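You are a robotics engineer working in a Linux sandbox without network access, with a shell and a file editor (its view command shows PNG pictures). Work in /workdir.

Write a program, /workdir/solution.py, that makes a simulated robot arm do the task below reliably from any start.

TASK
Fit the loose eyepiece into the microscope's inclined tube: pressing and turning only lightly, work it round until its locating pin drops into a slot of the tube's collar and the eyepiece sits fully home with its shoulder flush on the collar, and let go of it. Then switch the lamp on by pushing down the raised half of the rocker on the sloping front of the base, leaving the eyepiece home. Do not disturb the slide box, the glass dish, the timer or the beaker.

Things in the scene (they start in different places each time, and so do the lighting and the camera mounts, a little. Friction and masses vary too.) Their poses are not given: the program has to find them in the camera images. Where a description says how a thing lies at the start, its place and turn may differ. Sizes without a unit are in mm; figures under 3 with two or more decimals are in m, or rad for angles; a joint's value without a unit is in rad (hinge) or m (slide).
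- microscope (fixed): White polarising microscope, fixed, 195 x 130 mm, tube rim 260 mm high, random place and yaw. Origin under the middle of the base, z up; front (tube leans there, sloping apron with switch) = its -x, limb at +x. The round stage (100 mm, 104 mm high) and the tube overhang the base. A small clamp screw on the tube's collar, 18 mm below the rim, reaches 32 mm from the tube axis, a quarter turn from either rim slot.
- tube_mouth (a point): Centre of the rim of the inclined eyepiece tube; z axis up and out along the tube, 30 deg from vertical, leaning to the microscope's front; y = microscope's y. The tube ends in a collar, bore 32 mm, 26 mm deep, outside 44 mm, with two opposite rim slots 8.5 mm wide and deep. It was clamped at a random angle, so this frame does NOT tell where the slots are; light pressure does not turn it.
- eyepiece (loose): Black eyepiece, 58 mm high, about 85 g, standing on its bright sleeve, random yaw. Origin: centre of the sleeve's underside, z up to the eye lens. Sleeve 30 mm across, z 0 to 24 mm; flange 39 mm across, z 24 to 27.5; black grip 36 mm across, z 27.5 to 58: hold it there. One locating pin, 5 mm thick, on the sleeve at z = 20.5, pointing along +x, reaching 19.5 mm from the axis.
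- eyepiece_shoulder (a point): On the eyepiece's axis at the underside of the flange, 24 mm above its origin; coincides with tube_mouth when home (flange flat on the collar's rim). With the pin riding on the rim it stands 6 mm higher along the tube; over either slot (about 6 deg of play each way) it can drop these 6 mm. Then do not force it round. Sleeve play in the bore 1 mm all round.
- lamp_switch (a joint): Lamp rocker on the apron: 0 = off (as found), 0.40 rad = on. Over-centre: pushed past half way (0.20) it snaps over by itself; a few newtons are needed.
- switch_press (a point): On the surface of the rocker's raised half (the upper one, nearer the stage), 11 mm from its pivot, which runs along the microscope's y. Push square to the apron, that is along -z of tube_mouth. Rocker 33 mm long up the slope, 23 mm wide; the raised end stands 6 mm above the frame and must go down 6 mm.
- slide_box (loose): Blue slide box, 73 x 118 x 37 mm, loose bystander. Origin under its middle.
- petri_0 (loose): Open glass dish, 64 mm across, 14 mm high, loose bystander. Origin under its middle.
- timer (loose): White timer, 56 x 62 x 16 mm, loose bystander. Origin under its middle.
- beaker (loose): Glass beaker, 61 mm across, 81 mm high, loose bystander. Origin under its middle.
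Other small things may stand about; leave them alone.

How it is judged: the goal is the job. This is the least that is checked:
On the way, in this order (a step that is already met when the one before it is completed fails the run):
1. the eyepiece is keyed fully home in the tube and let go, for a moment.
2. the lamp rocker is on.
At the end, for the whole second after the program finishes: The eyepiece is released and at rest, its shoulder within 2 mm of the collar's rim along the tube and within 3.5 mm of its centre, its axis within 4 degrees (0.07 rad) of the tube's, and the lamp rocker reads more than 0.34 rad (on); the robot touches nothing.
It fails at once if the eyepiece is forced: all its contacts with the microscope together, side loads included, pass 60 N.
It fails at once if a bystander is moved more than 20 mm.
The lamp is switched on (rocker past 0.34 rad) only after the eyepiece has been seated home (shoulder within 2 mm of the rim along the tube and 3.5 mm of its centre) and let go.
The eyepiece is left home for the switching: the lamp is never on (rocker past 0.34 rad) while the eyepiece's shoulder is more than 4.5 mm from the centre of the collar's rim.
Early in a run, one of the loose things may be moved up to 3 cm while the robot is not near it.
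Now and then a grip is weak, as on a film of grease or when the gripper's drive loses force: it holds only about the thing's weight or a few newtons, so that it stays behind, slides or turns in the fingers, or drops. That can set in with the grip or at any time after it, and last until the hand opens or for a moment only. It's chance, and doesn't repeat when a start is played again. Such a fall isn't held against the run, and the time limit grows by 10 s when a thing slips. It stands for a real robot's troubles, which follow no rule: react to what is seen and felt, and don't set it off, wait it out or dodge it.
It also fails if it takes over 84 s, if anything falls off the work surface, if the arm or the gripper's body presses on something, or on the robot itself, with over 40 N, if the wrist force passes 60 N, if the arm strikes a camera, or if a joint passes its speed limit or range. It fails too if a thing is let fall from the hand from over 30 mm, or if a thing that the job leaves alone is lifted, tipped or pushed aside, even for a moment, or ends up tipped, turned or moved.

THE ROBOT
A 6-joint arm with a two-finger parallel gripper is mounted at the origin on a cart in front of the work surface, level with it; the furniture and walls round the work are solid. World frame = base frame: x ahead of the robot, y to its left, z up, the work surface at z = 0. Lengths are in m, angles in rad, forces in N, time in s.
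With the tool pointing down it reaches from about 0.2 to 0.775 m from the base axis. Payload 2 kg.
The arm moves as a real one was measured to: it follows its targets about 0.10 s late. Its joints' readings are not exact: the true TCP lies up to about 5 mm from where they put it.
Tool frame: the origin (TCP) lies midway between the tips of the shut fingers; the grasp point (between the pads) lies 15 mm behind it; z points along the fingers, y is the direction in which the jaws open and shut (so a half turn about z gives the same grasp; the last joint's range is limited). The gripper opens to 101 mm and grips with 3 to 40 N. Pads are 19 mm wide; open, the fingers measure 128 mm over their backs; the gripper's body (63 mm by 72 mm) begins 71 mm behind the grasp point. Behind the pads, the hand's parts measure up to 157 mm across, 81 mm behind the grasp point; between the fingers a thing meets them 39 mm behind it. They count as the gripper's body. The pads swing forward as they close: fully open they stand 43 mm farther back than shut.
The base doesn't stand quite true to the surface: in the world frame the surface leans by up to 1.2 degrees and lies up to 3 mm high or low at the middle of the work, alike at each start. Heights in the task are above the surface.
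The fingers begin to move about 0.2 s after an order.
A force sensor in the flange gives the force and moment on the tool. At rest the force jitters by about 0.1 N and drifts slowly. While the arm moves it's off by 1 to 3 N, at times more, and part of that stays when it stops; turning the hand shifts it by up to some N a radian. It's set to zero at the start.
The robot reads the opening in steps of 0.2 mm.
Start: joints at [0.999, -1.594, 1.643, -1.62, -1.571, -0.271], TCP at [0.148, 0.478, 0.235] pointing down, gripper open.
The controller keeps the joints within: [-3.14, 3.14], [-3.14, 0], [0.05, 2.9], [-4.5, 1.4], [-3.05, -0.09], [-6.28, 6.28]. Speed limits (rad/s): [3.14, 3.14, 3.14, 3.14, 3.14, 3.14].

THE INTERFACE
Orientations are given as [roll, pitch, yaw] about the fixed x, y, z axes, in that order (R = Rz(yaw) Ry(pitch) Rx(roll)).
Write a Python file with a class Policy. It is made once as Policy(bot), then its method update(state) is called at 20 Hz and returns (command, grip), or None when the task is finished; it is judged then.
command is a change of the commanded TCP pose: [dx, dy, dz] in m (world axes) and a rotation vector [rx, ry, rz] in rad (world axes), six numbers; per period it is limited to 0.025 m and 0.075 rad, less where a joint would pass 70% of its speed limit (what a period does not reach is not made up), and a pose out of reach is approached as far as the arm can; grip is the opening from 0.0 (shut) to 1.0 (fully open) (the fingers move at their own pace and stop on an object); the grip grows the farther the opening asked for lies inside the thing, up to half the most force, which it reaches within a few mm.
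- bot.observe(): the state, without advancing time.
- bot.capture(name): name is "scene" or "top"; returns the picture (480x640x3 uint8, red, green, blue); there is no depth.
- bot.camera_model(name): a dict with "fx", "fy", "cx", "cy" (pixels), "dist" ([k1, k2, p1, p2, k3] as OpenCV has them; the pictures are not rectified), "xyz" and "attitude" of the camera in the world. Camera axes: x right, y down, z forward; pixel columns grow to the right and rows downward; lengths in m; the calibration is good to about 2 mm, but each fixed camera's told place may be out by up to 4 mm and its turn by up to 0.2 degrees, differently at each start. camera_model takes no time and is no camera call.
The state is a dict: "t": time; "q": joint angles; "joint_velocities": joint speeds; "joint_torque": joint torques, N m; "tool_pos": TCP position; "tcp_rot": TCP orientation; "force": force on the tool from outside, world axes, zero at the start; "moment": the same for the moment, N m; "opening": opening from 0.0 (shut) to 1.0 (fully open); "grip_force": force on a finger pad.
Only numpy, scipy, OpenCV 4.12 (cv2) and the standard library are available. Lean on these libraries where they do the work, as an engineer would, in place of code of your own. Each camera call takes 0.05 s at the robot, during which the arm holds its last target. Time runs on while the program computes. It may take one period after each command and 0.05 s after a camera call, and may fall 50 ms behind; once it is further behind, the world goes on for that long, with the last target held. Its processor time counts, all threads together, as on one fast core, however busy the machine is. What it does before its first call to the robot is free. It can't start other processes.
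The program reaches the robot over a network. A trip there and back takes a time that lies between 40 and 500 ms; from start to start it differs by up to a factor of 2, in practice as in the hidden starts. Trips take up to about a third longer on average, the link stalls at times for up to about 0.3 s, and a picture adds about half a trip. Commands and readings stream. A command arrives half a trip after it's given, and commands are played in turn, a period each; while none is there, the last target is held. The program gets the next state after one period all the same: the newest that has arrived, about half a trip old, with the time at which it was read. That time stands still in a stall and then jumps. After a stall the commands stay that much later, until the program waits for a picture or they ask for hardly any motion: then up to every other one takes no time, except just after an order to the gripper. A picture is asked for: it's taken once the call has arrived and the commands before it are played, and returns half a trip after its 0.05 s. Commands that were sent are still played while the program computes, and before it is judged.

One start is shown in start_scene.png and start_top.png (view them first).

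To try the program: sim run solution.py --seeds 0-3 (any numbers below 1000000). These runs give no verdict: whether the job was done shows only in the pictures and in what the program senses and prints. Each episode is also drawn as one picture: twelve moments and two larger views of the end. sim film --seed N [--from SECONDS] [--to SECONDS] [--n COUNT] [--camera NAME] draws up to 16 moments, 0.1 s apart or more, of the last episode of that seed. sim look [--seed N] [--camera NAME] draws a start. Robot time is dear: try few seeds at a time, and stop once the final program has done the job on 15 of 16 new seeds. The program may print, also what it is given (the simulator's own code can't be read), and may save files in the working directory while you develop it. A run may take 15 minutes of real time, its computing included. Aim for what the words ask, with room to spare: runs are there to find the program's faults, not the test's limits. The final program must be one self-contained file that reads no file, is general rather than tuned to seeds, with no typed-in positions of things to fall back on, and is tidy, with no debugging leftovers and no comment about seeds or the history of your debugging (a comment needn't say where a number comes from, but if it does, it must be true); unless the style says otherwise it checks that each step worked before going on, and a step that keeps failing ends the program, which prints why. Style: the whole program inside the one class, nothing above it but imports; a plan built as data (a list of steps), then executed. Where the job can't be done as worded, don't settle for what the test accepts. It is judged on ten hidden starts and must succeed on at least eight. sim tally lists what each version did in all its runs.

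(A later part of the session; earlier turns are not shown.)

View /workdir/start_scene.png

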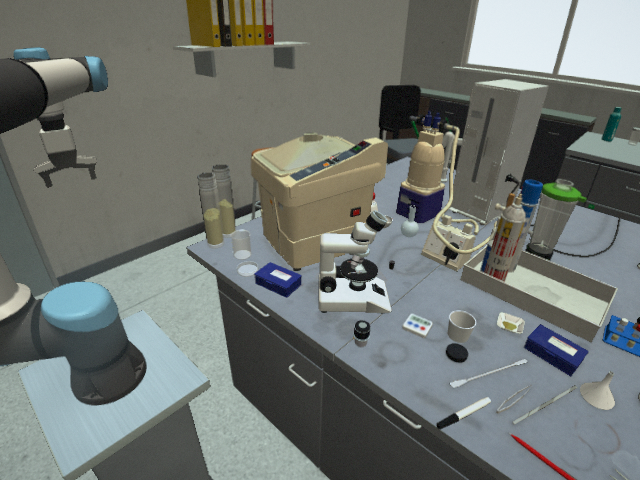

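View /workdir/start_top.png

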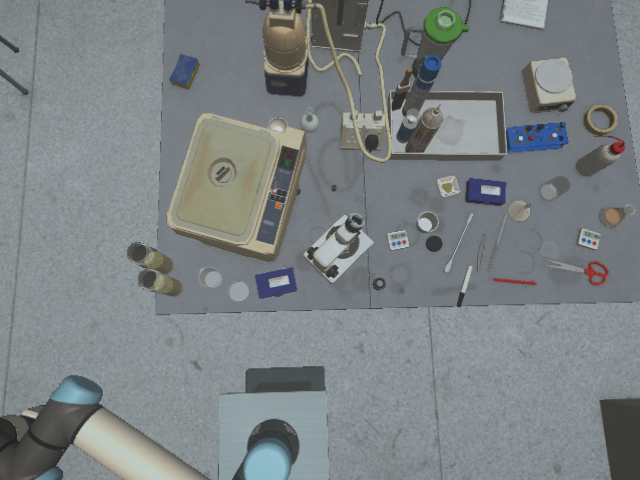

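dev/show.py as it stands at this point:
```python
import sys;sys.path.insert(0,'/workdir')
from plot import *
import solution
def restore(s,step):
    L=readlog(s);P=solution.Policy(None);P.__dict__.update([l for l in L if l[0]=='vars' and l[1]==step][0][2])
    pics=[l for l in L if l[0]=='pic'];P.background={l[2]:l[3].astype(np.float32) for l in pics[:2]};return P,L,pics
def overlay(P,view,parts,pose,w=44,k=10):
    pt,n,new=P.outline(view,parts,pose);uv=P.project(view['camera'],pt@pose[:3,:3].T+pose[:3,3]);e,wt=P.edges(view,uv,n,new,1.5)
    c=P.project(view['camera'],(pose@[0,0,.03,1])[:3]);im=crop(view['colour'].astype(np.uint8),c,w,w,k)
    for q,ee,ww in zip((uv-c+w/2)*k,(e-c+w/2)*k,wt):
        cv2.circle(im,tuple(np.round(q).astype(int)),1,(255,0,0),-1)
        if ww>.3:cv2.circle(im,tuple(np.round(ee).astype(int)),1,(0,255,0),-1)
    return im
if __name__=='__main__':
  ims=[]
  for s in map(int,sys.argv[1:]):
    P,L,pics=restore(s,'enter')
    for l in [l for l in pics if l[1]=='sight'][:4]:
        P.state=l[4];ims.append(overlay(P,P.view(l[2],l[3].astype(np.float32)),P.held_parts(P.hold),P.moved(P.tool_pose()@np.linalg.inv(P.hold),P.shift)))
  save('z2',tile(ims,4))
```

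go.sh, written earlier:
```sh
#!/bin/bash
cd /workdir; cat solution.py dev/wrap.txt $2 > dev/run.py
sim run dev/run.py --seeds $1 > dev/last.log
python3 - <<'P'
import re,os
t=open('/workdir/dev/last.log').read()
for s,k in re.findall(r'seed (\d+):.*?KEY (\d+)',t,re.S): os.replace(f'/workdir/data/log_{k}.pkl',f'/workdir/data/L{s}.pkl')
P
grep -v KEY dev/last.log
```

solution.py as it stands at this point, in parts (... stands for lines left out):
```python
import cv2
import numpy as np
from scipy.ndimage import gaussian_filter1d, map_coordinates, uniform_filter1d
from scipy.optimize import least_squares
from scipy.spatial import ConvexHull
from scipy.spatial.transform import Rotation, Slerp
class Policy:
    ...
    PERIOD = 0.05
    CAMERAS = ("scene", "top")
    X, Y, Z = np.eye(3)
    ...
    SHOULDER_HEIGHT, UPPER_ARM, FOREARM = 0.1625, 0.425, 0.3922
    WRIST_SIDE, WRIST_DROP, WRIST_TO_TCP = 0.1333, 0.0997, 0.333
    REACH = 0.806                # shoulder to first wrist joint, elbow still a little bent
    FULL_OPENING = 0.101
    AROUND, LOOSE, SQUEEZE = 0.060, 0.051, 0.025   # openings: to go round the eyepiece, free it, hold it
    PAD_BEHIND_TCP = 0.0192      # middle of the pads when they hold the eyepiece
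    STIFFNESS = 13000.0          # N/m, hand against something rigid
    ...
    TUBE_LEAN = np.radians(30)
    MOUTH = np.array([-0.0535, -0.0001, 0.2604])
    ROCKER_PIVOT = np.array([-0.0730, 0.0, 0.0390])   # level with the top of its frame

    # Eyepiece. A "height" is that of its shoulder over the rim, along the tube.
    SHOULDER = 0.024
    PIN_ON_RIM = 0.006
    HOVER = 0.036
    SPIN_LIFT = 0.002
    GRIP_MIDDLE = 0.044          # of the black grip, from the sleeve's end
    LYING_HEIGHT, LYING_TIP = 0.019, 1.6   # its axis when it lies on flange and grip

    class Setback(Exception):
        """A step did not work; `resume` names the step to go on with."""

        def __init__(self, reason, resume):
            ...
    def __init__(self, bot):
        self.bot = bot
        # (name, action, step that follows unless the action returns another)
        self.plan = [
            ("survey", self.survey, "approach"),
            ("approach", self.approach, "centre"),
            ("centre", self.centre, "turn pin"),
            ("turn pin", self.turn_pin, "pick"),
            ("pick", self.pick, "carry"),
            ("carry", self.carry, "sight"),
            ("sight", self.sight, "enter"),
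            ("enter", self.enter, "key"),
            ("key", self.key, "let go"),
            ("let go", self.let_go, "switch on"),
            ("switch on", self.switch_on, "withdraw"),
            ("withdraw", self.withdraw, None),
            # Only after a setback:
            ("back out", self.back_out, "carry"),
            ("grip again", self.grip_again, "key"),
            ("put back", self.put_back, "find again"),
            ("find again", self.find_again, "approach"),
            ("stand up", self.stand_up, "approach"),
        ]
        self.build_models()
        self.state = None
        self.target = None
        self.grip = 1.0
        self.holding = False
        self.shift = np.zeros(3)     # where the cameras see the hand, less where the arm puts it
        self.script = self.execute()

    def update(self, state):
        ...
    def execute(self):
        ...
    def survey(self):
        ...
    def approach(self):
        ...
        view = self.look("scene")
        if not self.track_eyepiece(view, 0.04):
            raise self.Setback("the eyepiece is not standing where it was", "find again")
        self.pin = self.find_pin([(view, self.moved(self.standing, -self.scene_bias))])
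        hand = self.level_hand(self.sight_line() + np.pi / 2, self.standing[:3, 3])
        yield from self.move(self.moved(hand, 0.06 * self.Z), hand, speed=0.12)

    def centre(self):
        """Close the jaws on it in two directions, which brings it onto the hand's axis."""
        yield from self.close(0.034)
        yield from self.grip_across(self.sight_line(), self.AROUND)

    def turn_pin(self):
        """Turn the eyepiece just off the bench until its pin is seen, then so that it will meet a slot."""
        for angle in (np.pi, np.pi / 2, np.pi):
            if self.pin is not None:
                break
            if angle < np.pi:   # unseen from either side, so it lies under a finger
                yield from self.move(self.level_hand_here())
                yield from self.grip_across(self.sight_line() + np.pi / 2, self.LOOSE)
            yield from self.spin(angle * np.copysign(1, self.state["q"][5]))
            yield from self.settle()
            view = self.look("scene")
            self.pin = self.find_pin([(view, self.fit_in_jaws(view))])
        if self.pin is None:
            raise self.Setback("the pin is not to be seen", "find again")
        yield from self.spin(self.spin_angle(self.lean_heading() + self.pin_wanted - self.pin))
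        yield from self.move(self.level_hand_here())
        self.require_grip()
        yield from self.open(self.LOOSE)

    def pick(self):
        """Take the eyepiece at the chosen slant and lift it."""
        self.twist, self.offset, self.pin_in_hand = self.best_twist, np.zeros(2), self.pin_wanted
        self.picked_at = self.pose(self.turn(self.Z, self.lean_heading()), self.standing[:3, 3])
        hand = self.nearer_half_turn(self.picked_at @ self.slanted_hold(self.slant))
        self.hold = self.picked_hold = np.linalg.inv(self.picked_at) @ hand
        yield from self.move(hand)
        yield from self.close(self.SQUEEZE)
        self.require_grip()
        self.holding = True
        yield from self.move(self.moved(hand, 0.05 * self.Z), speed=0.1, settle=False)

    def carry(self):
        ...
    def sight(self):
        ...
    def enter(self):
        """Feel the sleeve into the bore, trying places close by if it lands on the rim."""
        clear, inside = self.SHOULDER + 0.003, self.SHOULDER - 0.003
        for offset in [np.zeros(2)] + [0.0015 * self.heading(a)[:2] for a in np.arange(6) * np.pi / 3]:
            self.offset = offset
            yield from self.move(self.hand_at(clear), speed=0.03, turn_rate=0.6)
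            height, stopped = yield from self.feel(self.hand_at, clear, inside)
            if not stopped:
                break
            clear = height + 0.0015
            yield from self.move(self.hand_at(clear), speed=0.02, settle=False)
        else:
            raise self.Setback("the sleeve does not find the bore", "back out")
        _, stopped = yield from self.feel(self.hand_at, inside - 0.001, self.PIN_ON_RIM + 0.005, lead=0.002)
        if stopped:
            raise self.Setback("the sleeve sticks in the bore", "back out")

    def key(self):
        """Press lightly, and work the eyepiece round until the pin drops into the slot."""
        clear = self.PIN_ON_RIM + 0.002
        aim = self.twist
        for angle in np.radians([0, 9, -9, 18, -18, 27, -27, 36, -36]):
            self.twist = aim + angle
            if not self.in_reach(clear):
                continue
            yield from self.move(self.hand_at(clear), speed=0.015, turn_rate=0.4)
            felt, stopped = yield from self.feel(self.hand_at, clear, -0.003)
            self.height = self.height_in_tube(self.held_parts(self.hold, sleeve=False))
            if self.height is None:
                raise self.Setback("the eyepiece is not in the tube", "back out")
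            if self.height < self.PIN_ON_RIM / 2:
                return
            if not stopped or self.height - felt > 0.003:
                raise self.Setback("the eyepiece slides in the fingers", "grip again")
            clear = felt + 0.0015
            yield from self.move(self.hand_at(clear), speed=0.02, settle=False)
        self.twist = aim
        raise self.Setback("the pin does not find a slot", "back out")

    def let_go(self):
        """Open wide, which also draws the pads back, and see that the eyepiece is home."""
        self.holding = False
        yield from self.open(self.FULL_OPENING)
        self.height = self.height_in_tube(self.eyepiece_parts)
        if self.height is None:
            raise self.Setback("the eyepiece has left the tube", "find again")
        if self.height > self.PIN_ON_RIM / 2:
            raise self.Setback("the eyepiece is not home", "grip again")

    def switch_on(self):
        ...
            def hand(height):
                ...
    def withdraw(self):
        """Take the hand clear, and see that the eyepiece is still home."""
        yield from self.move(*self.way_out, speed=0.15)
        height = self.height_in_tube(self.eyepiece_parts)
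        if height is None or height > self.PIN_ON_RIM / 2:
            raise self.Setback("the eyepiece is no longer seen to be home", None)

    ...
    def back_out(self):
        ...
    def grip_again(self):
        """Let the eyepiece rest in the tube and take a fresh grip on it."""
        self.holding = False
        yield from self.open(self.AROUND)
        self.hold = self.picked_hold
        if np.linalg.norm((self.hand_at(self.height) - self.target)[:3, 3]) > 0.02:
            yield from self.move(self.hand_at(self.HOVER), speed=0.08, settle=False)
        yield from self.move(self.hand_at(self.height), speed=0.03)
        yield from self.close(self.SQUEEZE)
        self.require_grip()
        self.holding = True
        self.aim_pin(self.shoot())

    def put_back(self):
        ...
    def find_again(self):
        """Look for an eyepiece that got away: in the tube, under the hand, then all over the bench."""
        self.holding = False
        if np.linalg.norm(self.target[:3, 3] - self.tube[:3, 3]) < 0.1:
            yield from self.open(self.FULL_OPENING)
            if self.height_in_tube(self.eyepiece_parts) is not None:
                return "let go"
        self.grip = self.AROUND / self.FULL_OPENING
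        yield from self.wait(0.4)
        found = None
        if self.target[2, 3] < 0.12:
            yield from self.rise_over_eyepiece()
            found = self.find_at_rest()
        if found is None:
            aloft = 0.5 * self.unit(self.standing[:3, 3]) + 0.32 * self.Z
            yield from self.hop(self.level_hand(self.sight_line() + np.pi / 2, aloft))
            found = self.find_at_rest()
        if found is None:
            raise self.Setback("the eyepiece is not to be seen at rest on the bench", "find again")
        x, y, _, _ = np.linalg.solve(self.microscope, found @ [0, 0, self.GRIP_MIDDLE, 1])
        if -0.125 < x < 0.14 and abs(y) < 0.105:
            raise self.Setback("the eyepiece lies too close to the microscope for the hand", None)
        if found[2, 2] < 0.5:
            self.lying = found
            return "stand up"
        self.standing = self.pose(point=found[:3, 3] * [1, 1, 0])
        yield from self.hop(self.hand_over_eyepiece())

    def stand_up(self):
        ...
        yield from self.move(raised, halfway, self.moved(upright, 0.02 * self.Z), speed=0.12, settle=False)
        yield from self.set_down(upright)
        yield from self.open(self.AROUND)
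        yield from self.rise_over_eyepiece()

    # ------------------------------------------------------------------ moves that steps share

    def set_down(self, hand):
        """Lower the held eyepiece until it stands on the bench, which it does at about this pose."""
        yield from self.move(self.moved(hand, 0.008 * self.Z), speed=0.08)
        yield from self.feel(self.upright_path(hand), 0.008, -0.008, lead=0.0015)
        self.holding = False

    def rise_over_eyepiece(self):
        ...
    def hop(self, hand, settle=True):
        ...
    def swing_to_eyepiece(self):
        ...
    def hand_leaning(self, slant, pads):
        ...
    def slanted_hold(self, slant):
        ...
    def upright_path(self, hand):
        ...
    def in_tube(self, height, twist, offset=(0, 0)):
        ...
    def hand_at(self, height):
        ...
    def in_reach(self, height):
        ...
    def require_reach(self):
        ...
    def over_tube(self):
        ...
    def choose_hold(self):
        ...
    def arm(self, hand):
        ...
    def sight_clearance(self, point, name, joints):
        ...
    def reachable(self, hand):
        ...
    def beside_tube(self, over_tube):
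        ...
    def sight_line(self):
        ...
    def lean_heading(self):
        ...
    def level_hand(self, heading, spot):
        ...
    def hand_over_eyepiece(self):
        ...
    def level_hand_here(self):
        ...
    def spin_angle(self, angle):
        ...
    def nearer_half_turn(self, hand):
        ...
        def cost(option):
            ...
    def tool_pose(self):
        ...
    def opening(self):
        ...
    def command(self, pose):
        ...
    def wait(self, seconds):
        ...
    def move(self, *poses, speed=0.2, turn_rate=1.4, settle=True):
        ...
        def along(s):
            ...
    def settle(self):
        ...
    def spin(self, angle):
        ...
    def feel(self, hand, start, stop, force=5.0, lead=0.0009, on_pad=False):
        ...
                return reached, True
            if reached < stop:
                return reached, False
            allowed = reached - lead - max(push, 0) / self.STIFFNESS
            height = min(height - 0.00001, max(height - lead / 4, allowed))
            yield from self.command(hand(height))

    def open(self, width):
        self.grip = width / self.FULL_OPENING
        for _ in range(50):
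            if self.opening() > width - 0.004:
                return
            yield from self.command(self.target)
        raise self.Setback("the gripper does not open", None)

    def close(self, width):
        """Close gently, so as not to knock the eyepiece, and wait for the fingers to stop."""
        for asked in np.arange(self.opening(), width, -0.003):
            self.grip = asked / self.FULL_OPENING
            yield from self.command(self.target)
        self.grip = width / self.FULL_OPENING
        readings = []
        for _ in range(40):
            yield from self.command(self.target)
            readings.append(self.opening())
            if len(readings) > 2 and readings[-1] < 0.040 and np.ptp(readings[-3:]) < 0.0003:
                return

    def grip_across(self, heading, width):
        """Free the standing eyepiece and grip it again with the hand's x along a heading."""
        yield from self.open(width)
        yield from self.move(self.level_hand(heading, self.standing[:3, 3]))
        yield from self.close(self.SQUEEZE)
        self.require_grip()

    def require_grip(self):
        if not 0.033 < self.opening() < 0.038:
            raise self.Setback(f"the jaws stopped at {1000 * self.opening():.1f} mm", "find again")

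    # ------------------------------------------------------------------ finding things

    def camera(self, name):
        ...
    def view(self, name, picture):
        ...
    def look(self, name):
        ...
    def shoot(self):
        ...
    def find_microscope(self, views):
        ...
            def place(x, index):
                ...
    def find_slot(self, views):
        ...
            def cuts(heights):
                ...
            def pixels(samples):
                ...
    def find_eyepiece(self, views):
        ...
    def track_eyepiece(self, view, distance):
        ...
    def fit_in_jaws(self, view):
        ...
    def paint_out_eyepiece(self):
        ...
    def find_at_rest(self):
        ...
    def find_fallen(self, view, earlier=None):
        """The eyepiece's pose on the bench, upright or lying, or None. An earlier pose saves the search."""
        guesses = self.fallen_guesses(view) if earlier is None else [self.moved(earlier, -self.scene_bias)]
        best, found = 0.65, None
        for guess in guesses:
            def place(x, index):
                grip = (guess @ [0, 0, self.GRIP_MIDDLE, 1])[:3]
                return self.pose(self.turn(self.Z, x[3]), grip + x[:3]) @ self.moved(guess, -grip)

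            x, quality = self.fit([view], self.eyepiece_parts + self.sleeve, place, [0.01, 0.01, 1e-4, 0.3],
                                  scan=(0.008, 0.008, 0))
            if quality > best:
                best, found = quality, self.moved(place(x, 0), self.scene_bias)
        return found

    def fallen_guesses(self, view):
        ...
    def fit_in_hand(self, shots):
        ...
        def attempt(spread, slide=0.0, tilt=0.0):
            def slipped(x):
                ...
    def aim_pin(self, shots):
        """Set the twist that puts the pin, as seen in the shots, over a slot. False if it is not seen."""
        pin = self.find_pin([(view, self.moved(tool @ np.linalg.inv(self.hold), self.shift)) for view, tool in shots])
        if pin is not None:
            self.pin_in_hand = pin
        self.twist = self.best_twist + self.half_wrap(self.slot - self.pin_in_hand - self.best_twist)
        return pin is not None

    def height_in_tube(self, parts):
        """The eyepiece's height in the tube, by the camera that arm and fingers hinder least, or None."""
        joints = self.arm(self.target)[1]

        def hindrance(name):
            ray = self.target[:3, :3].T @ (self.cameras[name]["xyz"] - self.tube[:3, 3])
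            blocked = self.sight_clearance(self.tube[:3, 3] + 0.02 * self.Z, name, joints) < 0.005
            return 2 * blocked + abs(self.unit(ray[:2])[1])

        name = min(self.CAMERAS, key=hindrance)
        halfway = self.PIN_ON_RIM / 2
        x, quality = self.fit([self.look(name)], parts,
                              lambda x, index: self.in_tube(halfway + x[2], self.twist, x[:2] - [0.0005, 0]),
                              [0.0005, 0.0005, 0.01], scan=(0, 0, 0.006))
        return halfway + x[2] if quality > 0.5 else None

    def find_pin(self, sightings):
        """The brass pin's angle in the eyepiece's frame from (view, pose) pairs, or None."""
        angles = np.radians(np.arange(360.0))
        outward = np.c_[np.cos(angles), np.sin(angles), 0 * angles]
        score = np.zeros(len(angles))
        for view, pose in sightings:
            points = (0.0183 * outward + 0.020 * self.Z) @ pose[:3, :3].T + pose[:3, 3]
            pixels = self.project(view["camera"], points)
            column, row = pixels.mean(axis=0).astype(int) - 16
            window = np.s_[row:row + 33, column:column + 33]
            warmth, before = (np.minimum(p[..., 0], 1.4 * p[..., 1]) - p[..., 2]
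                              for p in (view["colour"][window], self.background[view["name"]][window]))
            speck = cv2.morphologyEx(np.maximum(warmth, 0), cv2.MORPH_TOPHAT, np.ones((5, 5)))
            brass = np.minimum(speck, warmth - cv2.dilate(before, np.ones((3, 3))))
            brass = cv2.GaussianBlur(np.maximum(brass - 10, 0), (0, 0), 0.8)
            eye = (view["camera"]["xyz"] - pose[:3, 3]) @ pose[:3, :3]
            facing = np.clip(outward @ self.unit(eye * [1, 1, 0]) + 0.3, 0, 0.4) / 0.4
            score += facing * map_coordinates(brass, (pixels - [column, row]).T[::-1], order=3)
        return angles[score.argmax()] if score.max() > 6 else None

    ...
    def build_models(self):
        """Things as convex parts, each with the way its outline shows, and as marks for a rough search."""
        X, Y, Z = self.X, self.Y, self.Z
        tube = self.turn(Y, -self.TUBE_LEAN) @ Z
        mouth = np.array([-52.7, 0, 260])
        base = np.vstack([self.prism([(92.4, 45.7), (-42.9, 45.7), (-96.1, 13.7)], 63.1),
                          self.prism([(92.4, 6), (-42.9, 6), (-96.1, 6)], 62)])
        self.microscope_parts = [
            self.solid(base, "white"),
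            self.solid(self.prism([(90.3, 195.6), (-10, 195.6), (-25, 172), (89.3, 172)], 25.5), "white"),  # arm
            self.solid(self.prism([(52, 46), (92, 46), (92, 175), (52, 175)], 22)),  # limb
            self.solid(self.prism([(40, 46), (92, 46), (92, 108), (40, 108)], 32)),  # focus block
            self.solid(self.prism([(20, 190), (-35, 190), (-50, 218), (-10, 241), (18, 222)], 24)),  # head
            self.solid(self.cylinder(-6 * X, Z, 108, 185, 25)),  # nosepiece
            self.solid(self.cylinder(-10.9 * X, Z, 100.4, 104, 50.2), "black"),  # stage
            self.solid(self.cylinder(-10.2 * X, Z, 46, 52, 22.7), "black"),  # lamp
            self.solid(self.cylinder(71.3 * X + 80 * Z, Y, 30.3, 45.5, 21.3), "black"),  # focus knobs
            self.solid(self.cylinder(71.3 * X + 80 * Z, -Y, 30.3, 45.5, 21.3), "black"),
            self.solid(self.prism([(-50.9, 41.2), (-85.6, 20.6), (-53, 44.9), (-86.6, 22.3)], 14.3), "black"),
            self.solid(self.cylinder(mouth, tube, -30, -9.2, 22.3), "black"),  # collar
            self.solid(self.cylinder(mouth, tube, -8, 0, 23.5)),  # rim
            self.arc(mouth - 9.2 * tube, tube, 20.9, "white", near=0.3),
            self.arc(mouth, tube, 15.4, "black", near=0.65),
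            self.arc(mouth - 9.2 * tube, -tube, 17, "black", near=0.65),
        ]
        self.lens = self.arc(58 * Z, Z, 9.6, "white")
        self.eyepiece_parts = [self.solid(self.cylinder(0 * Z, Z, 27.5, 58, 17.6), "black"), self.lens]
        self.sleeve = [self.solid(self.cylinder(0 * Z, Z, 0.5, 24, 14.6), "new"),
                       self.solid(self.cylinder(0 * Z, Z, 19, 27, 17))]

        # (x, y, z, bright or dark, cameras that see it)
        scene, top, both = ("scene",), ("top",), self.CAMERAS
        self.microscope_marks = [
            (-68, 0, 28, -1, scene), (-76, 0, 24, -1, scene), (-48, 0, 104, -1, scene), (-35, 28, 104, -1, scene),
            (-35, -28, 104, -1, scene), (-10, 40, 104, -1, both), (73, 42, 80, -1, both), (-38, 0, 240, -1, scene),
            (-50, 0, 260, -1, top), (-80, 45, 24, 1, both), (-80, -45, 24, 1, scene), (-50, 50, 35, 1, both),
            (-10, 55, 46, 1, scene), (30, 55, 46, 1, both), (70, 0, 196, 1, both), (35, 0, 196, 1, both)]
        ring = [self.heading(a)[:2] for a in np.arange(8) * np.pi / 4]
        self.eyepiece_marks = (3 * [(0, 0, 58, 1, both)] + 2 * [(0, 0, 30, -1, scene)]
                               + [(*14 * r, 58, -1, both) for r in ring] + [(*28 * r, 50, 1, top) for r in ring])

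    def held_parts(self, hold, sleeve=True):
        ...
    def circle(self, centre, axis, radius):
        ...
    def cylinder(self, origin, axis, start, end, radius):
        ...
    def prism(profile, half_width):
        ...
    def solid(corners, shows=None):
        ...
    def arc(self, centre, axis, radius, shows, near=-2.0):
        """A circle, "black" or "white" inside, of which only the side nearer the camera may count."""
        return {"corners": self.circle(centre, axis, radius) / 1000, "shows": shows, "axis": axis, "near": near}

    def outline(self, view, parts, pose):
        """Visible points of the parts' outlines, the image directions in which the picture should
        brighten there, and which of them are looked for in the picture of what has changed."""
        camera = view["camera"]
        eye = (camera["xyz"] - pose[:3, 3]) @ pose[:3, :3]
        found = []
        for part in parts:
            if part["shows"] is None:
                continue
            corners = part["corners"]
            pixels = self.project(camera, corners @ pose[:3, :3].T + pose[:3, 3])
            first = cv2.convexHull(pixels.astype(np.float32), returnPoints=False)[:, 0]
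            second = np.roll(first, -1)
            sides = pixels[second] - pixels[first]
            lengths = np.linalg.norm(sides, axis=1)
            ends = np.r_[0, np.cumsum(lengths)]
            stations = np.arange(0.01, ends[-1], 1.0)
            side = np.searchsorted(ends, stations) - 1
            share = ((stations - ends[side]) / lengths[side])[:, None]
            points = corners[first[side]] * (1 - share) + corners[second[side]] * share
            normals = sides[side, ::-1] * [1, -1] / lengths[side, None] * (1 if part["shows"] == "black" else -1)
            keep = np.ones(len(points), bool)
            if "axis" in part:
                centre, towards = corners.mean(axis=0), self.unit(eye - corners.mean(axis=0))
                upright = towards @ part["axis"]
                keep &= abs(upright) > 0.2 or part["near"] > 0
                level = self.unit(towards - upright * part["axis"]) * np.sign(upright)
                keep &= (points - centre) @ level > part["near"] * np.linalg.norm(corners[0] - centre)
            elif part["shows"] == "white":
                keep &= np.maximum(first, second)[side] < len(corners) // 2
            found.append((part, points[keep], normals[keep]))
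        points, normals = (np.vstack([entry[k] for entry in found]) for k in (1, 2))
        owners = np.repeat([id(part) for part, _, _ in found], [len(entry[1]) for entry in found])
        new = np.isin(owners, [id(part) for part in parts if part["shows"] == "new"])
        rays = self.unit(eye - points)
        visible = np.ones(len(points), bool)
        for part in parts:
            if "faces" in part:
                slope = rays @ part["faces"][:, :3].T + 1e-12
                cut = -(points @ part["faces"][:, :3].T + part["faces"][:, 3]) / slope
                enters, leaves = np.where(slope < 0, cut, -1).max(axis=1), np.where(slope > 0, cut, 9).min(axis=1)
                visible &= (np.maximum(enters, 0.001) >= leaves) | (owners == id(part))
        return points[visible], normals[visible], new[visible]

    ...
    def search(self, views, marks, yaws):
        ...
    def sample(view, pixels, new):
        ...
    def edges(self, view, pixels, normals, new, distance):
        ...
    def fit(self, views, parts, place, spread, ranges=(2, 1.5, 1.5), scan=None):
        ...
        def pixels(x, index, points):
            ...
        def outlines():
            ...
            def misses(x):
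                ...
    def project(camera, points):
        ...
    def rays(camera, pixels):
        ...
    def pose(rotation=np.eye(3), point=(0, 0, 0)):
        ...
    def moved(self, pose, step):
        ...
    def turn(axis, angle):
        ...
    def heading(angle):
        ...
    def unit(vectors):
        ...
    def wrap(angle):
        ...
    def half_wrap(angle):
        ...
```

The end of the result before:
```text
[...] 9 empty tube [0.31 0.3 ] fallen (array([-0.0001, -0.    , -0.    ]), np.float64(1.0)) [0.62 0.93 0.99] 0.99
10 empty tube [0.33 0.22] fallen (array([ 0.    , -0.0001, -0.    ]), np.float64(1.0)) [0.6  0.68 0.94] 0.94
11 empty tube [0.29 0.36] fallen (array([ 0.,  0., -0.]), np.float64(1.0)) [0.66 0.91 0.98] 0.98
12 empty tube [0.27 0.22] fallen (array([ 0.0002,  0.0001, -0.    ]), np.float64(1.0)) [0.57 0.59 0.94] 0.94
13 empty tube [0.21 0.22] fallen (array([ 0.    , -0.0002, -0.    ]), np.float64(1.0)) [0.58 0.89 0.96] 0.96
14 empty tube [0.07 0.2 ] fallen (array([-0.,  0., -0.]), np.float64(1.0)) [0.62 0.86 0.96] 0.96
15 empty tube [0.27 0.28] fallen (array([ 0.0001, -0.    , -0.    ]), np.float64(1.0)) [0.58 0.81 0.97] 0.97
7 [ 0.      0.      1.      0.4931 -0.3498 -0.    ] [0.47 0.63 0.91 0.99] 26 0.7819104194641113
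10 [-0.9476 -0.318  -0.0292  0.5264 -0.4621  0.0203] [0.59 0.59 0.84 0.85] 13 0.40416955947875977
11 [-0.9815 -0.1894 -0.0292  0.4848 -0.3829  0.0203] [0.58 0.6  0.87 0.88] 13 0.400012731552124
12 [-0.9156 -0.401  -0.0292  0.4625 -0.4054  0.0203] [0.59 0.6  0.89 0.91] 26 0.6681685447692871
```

```bash
cd /workdir; python3 - <<'E'
t=open('solution.py').read()
def sub(a,b):
    global t
    assert a in t,a
    t=t.replace(a,b)
sub("best, found = 0.65, None","best, found = 0.0, None")
sub('''            if quality > best:
                best, found = quality, self.moved(place(x, 0), self.scene_bias)
''','''            rank = quality + 0.08 * guess[2, 2]   # an upright one has had to match its lens as well
            if quality > 0.65 and rank > best:
                best, found = rank, self.moved(place(x, 0), self.scene_bias)
''')
sub('''(-86.6, 22.3)], 14.3), "black"),
''','''(-86.6, 22.3)], 14.3),
                       "black"),  # rocker
''')
sub('''        base = np.vstack(''','''        base = np.vstack(''')
sub('''            self.arc(mouth - 9.2 * tube, tube, 20.9, "white", near=0.3),
            self.arc(mouth, tube, 15.4, "black", near=0.65),
            self.arc(mouth - 9.2 * tube, -tube, 17, "black", near=0.65),
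''','''            self.arc(mouth - 9.2 * tube, tube, 20.9, "white", near=0.3),  # the rim's lower edge
            self.arc(mouth, tube, 15.4, "black", near=0.65),  # the bore, near side
            self.arc(mouth - 9.2 * tube, -tube, 17, "black", near=0.65),  # the bore, far side
''')
sub('''                level = self.unit(towards - upright * part["axis"]) * np.sign(upright)
''','''                level = self.unit(towards - upright * part["axis"]) * np.sign(upright)
''')
sub('''"""A circle, "black" or "white" inside, of which only the side nearer the camera may count."""''','''"""A circle, "black" or "white" inside. Only what lies `near` radii towards the camera counts,
        or away from it if the axis points away."""''')
open('solution.py','w').write(t)
E
sed -e 's/hd=s.lean_heading()+rng.uniform(-1.2,1.2)/hd=rng.uniform(-.9,.5)/; s/\[.5,-.40,0\]/[.46,-.46,0]/' dev/topple.txt > dev/topple2.txt
cat > dev/inj3.txt <<'E'
    def key(s):
        if not hasattr(s,'did'):
            s.did=1; s.twist+=.4*(1 if s.slant>0 else -1)*-1
            yield from s.move(s.hand_at(.009),speed=.015,turn_rate=.4)
            yield from s.feel(s.hand_at,.009,-.003)
            return 'let go'
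        yield from super().key()
E
dev/go.sh 17-18 dev/topple2.txt; dev/go.sh 19-20 dev/inj3.txt
```

```text
seed 17: stopped at 84.00 s: out of time (84.0 s, 0.69 s of it while the program computed)
  peaks (forces smoothed over 0.04 s; joint_speed as a share of its limit): {'wrist_N': 16.72, 'joint_speed': 0.56}
  printed:
    21.7 s, carry: toppled
seed 18: stopped at 84.00 s: out of time (84.0 s, 0.79 s of it while the program computed)
  peaks (forces smoothed over 0.04 s; joint_speed as a share of its limit): {'wrist_N': 18.47, 'joint_speed': 0.51}
  printed:
    30.6 s, carry: toppled
seed 17 drawn, picture: /workdir/pics/film_38_17.png
seed 18 drawn, picture: /workdir/pics/film_38_18.png
2 run
seed 19: ran (71.23 s, 0.84 s of it while the program computed)
  peaks (forces smoothed over 0.04 s; joint_speed as a share of its limit): {'wrist_N': 15.53, 'joint_speed': 0.55}
  printed:
    31.6 s, let go: the eyepiece is not home
    69.6 s: eyepiece home, lamp on
    survey@0.0 approach@4.5 centre@6.1 turn pin@10.3 pick@15.6 carry@18.3 sight@20.5 enter@23.4 key@28.0 let go@30.6 grip again@31.6 key@33.6 let go@59.1 switch on@60.2 withdraw@68.3 end@69.6
    su:0.85 su:0.99 su:0.99 ap:0.99 tu:1.00 si:0.84 si:0.84 si:0.86 si:0.85 le:0.92 ke:0.94 ke:1.00 ke:0.94 ke:0.96 ke:0.97 ke:1.00 ke:0.83 ke:0.75 le:0.99 wi:0.99
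    en:21.0 en:10.9 ke:6.4* seen:8.3 ke:6.8* seen:6.9 ke:7.9* seen:7.8 ke:6.7* seen:7.0 ke:7.9* seen:7.2 ke:6.8* seen:7.1 ke:8.0* seen:6.8 ke:8.0* seen:8.6 ke:8.1* seen:-0.4 seen:-4.0 sw:8.3* sw:2.0* sw:3.6 seen:-4.0 slant 0
seed 20: stopped at 94.01 s: out of time (94.01 s, 0.86 s of it while the program computed)
  peaks (forces smoothed over 0.04 s; joint_speed as a share of its limit): {'wrist_N': 15.51, 'joint_speed': 0.52}
  printed:
    32.3 s, let go: the eyepiece is not home
    68.3 s, key: the pin does not find a slot
seed 19 drawn, picture: /workdir/pics/film_40_19.png
seed 20 drawn, picture: /workdir/pics/film_40_20.png
2 run
```

```bash
cd /workdir/dev; python3 - <<'E'
from show import *
for s in(17,18,20):
    print(s,[(l[1],round(n[2]['t'],1)) for L in [readlog(s)] for l,n in zip(L,L[1:]) if l[0]=='vars'])
ims=[]
for s in (19,20):
    P,L,pics=restore(s,'enter')
    for l in [l for l in L if l[0]=='vars' and l[1] in('enter','key','grip again')]: print(s,l[1],np.degrees([l[2][k] for k in('slot','twist','pin_in_hand')]))
    sel=[l for l in pics if l[1] in('grip again','key','let go','withdraw')]
    for l in (sel[:6]+sel[-4:] if s==19 else sel[:10]):
        ims.append(crop(l[3],P.project(P.cameras[l[2]],(P.tube@[0,0,.012,1])[:3]),40,40,9));cv2.putText(ims[-1],'%d %s %.1f'%(s,l[1],l[4]['t']),(5,20),0,.6,(255,0,0))
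save('z2',tile(ims,5));plotlog(19,28,61)
E
```

View /workdir/pics/z2.png

View /workdir/pics/z.png

```text
17 [('survey', 0.0), ('approach', 4.1), ('centre', 5.8), ('turn pin', 10.5), ('pick', 15.7), ('carry', 18.3), ('find again', 21.7), ('stand up', 24.9), ('approach', 45.8), ('centre', 47.7), ('turn pin', 52.0), ('pick', 54.2), ('carry', 58.0), ('sight', 60.3), ('enter', 63.5), ('key', 68.4), ('let go', 71.8), ('switch on', 73.0), ('withdraw', 83.3)]
18 [('survey', 0.0), ('approach', 4.7), ('centre', 6.3), ('turn pin', 10.5), ('pick', 25.3), ('carry', 27.8), ('find again', 30.6), ('stand up', 33.3), ('approach', 53.0), ('centre', 54.6), ('turn pin', 58.8), ('pick', 60.2), ('carry', 62.5), ('sight', 64.6), ('enter', 67.5), ('key', 72.2), ('let go', 75.2), ('switch on', 76.2)]
20 [('survey', 0.0), ('approach', 4.7), ('centre', 6.6), ('turn pin', 10.9), ('pick', 14.0), ('carry', 18.0), ('sight', 20.2), ('enter', 23.2), ('key', 28.0), ('let go', 31.4), ('grip again', 32.3), ('key', 34.5), ('back out', 68.3), ('carry', 70.5), ('sight', 72.3), ('enter', 75.3), ('key', 80.5), ('let go', 83.7), ('switch on', 85.0)]
19 enter [145.5 104.5  41. ]
19 key [145.5        127.41831181  41.        ]
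19 grip again [145.5        127.41831181  41.        ]
19 key [145.5 114.5  31. ]
20 enter [160.5  81.5  79. ]
20 key [160.5         58.58168819  79.        ]
20 grip again [160.5         58.58168819  79.        ]
20 key [160.5  85.5  75. ]
20 enter [160.5  82.5  78. ]
20 key [160.5  82.5  78. ]
```

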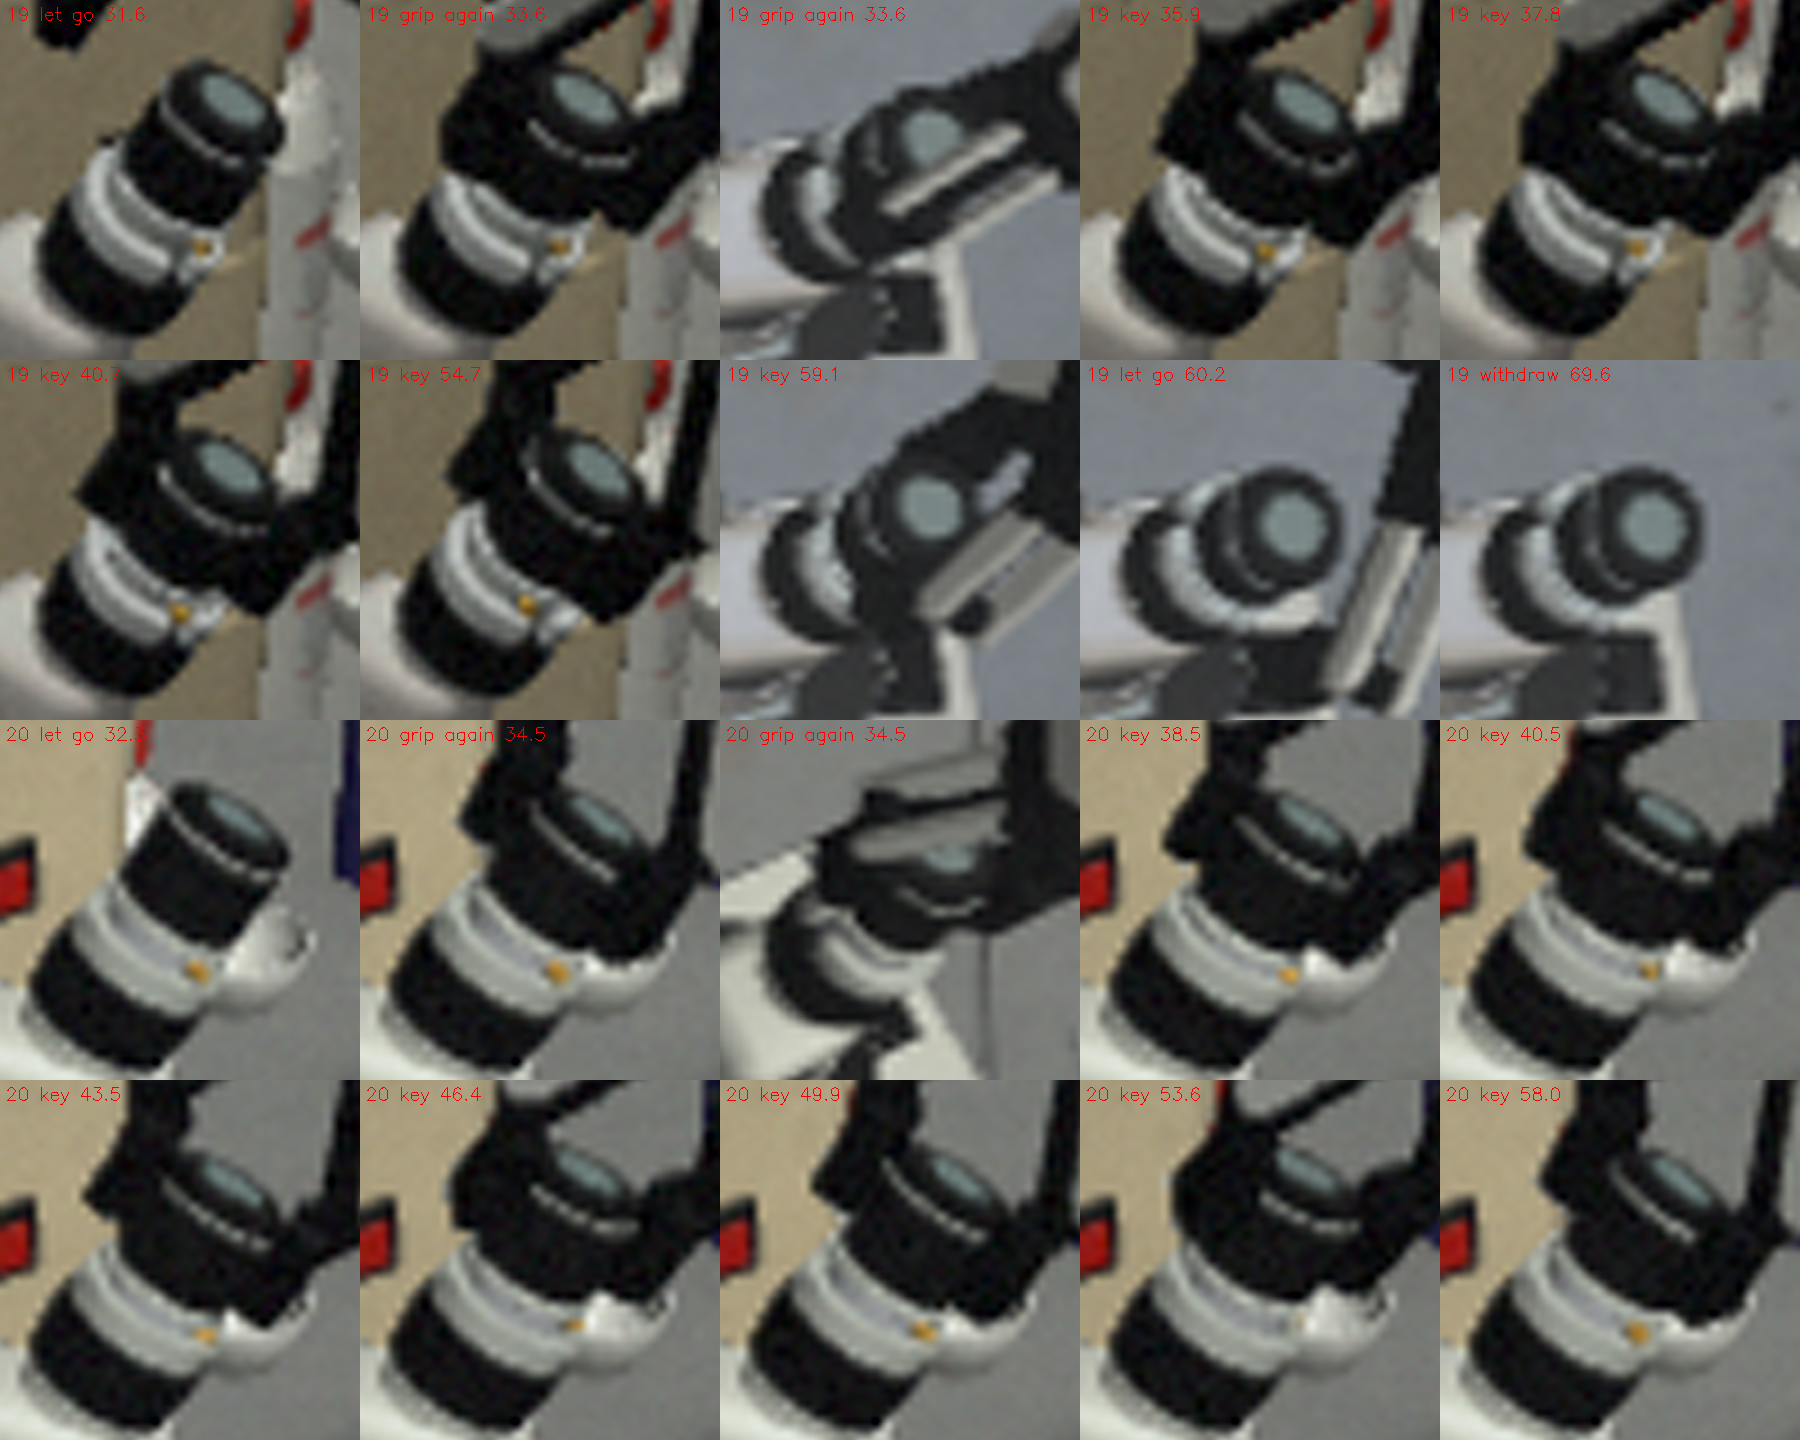

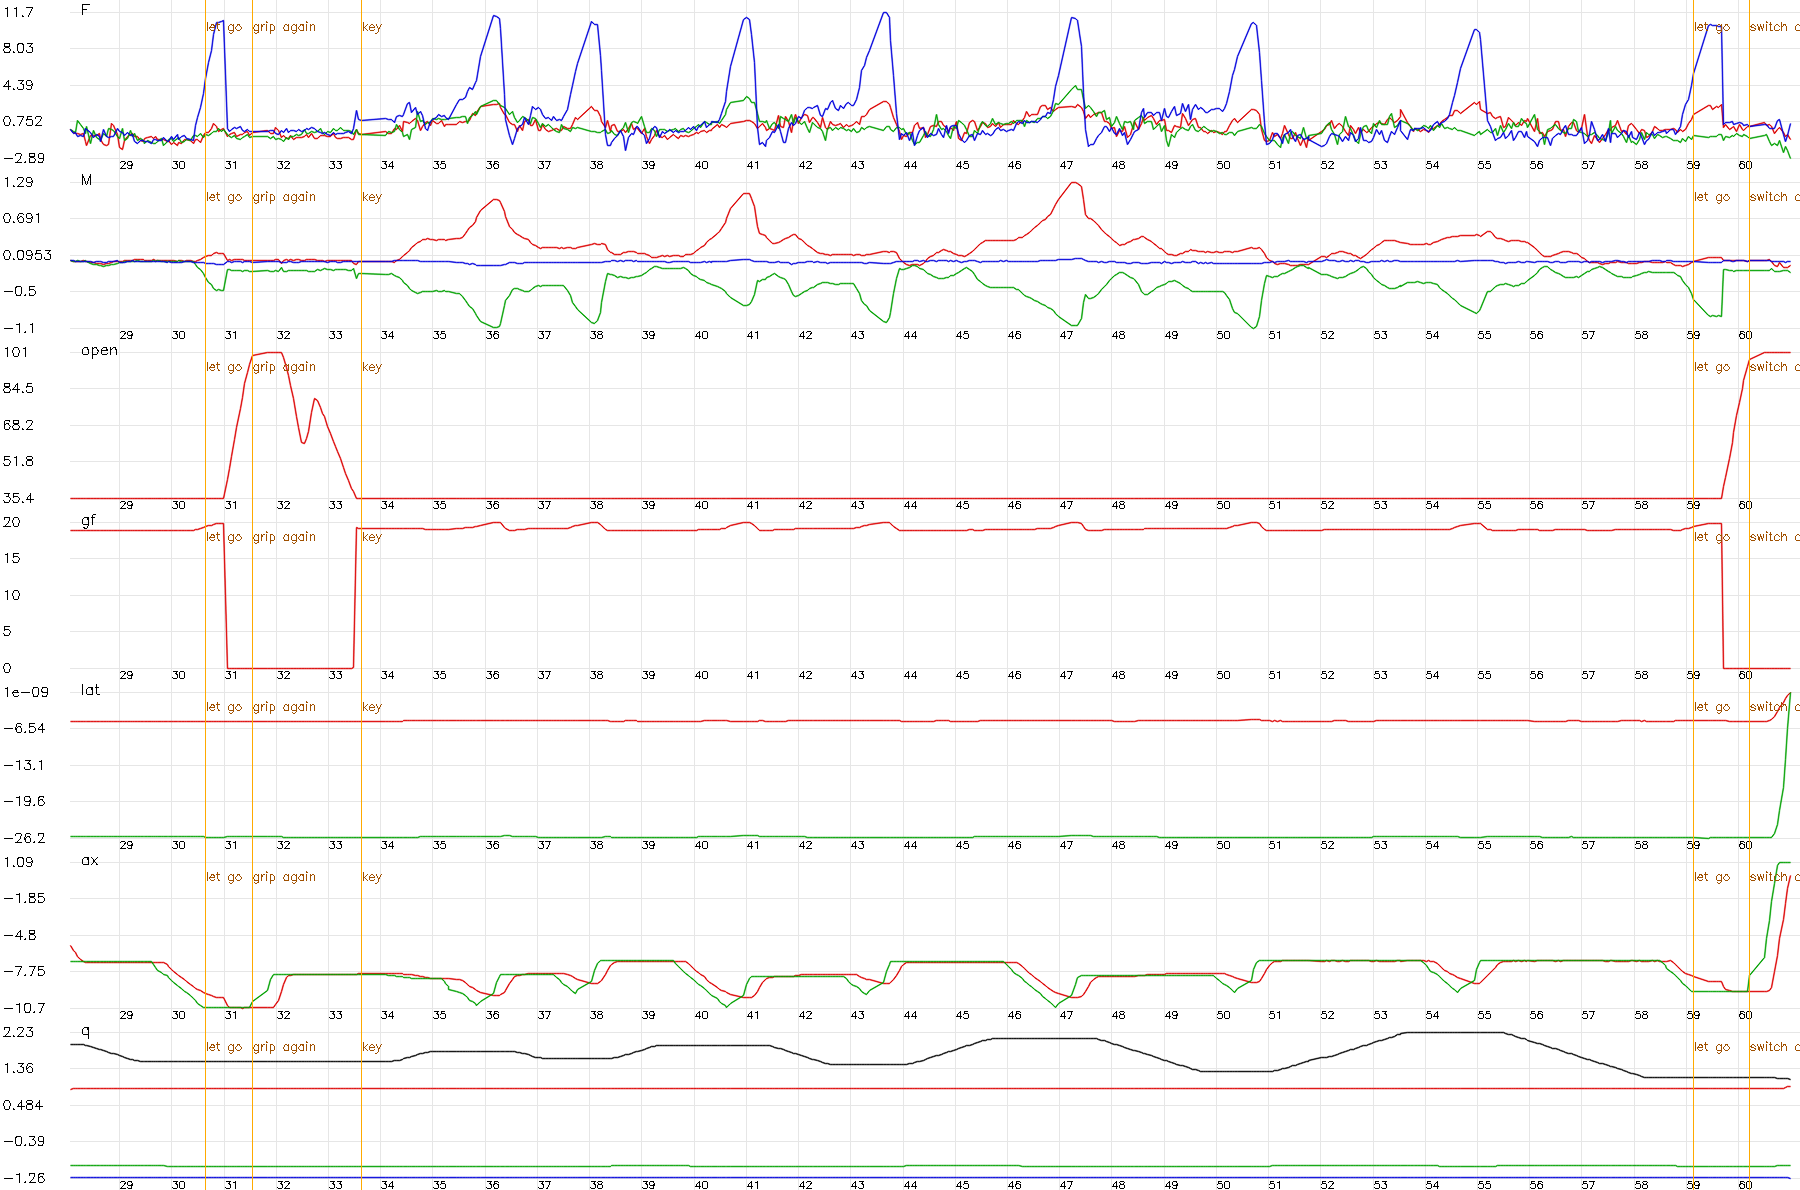

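```bash
cd /workdir; python3 - <<'E'
t=open('solution.py').read()
def rep(a,b,new):
    global t
    i=t.index(a);j=t.index(b,i);t=t[:i]+new+t[j:]
def sub(a,b):
    global t
    assert a in t,a
    t=t.replace(a,b)
sub('("grip again", self.grip_again, "key")','("grip again", self.grip_again, "back out")')
rep("    def centre(self):","        yield from self.spin(self.spin_angle",'''    def centre(self):
        """Grip it in two directions, which brings it onto the hand's axis, and get to see its pin."""
        yield from self.close()
        quarter = np.copysign(np.pi / 2, self.state["q"][5])
        yield from self.show_pin(quarter)
        yield from self.show_pin(np.copysign(np.pi, self.state["q"][5]))
        yield from self.move(self.level_hand_here(), settle=False)
        yield from self.open(self.AROUND)
        jaws = self.target[:3, 1]
        yield from self.move(self.level_hand(np.arctan2(jaws[1], jaws[0]), self.standing[:3, 3]))
        yield from self.close()
        yield from self.show_pin(-quarter)
        if self.pin is None:
            raise self.Setback("the pin is not to be seen", "find again")

    def turn_pin(self):
        """Turn the eyepiece just off the bench so that its pin will meet a slot, and stand it down."""
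''')
rep("    def grip_across","    def require_grip","")
sub("    def set_down(self",'''    def show_pin(self, angle):
        """Unless the pin has been seen already, turn the held eyepiece and look for it."""
        if self.pin is None:
            yield from self.spin(angle)
            yield from self.settle()
            view = self.look("scene")
            self.pin = self.find_pin([(view, self.fit_in_jaws(view))])

    def set_down(self''')
sub('''        yield from self.close(self.SQUEEZE)
        self.require_grip()
''','''        yield from self.close()
''')
rep("    def open(self","    def require_grip",'''    def open(self, width):
        self.grip = width / self.FULL_OPENING
        for _ in range(50):
            if abs(self.opening() - width) < 0.004:
                return
            yield from self.command(self.target)
        raise self.Setback("the gripper does not open", None)

    def close(self):
        """Close gently, so as not to knock the eyepiece, and check that the fingers stop on its grip."""
        for asked in np.arange(self.opening(), self.SQUEEZE, -0.003):
            self.grip = asked / self.FULL_OPENING
            yield from self.command(self.target)
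        self.grip = self.SQUEEZE / self.FULL_OPENING
        readings = []
        for _ in range(40):
            yield from self.command(self.target)
            readings.append(self.opening())
            if len(readings) > 2 and readings[-1] < 0.038 and np.ptp(readings[-3:]) < 0.0003:
                break
        self.require_grip()

''')
sub("0.033 < self.opening() < 0.038","0.032 < self.opening() < 0.038")
rep("            felt, stopped = yield from self.feel(self.hand_at, clear, -0.003)","            yield from self.move(self.hand_at(clear), speed=0.02, settle=False)\n        self.twist = aim",'''            height, _ = yield from self.feel(self.hand_at, clear, -0.003)
            if height < self.PIN_ON_RIM / 2:
                return
            clear = height + 0.0015
''')
sub("[0, 9, -9, 18, -18, 27, -27, 36, -36]","[0, 9, -9, 18, -18, 27, -27]")
sub('self.height = self.height_in_tube(self.eyepiece_parts)','self.height = self.height_in_tube("scene")')
sub('if self.height_in_tube(self.eyepiece_parts) is','if self.height_in_tube("scene") is')
sub('height = self.height_in_tube(self.eyepiece_parts)','height = self.height_in_tube("top")')
sub("if self.height > self.PIN_ON_RIM / 2:","if self.height > self.HOME_WITHIN:")
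sub("if height is None or height > self.PIN_ON_RIM / 2:","if height is None or height > self.HOME_WITHIN:")
sub("    HOVER = 0.036\n","    HOME_WITHIN = 0.002\n    HOVER = 0.036\n")
rep("    def height_in_tube","    def find_pin",'''    def height_in_tube(self, name):
        """The released eyepiece's height in the tube as a camera sees it, or None if it is not there."""
        halfway = self.PIN_ON_RIM / 2
        x, quality = self.fit([self.look(name)], self.eyepiece_parts,
                              lambda x, index: self.in_tube(halfway + x[2], 0.0, x[:2] - [0.0005, 0]),
                              [0.0005, 0.0005, 0.01], scan=(0, 0, 0.006))
        return halfway + x[2] if quality > 0.5 and halfway + x[2] > -0.003 else None

''')
sub('''        self.holding = True
        self.aim_pin(self.shoot())

    def put_back''','''        self.holding = True

    def put_back''')
sub('''"""Let the eyepiece rest in the tube and take a fresh grip on it."""
        self.holding = False
''','''"""Take a fresh grip on the eyepiece that rests in the tube, askew on its pin."""
''')
open('solution.py','w').write(t)
E
dev/go.sh 19-20 dev/inj3.txt;  dev/go.sh 18 dev/topple2.txt
```

```text
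seed 19: ran (62.44 s, 0.49 s of it while the program computed)
  peaks (forces smoothed over 0.04 s; joint_speed as a share of its limit): {'wrist_N': 16.84, 'joint_speed': 0.55}
  printed:
    35.5 s, let go: the eyepiece is not home
    60.9 s: eyepiece home, lamp on
    survey@0.0 approach@4.2 centre@5.9 turn pin@17.8 pick@19.8 carry@22.5 sight@24.7 enter@27.7 key@31.9 let go@34.4 grip again@35.5 back out@37.7 carry@38.8 sight@40.3 enter@43.2 key@47.4 let go@50.0 switch on@50.9 withdraw@59.5 end@60.9
    su:0.85 su:0.99 su:0.99 ap:1.00 ce:1.00 ce:1.00 ce:1.00 si:0.80 si:0.81 si:0.82 si:0.82 le:0.94 si:0.83 si:0.86 le:0.96 wi:1.00
    en:20.8 en:11.0 ke:6.4* seen:8.2 en:21.0 en:11.0 ke:1.5* seen:0.5 sw:7.4* sw:1.0* sw:2.7 seen:1.0 slant 0
seed 20: ran (61.22 s, 0.52 s of it while the program computed)
  peaks (forces smoothed over 0.04 s; joint_speed as a share of its limit): {'wrist_N': 14.79, 'joint_speed': 0.52}
  printed:
    32.2 s, let go: the eyepiece is not home
    59.6 s: eyepiece home, lamp on
    survey@0.0 approach@4.4 centre@6.0 turn pin@10.9 pick@14.0 carry@18.0 sight@20.2 enter@23.1 key@27.9 let go@31.3 grip again@32.2 back out@34.8 carry@35.9 sight@37.5 enter@40.5 key@45.2 let go@48.0 switch on@48.9 withdraw@58.3 end@59.6
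    su:0.82 su:1.00 su:1.00 ap:1.00 si:0.97 si:0.97 si:0.95 si:0.94 le:0.90 si:0.76 si:0.85 le:0.99 wi:1.00
    en:20.9 en:11.0 ke:5.4* seen:6.5 en:20.9 en:10.8 ke:1.5* seen:0.0 sw:5.8* sw:-0.7* sw:1.0 seen:1.2 slant 10
seed 19 drawn, picture: /workdir/pics/film_42_19.png
seed 20 drawn, picture: /workdir/pics/film_42_20.png
2 run
seed 18: ran (81.32 s, 1.34 s of it while the program computed)
  peaks (forces smoothed over 0.04 s; joint_speed as a share of its limit): {'wrist_N': 15.07, 'joint_speed': 0.51}
  printed:
    23.6 s, carry: toppled
    79.8 s: eyepiece home, lamp on
    survey@0.0 approach@5.2 centre@6.8 turn pin@16.5 pick@17.8 carry@20.8 find again@23.6 stand up@26.2 approach@46.6 centre@48.1 turn pin@52.6 pick@53.9 carry@56.4 sight@58.5 enter@61.4 key@65.7 let go@69.2 switch on@70.1 withdraw@78.5 end@79.8
    su:0.82 su:0.96 su:1.00 ap:1.00 ce:1.00 ce:1.00 fi:0.78 fi:0.81 ap:0.99 si:0.88 si:0.89 si:0.90 le:0.97 wi:1.00
    st:1.8 st:6.4* en:20.8 en:11.0 ke:0.1* seen:0.6 sw:6.9* sw:0.5* sw:2.2 seen:0.6 slant 0
seed 18 drawn, picture: /workdir/pics/film_43_18.png
1 run
```

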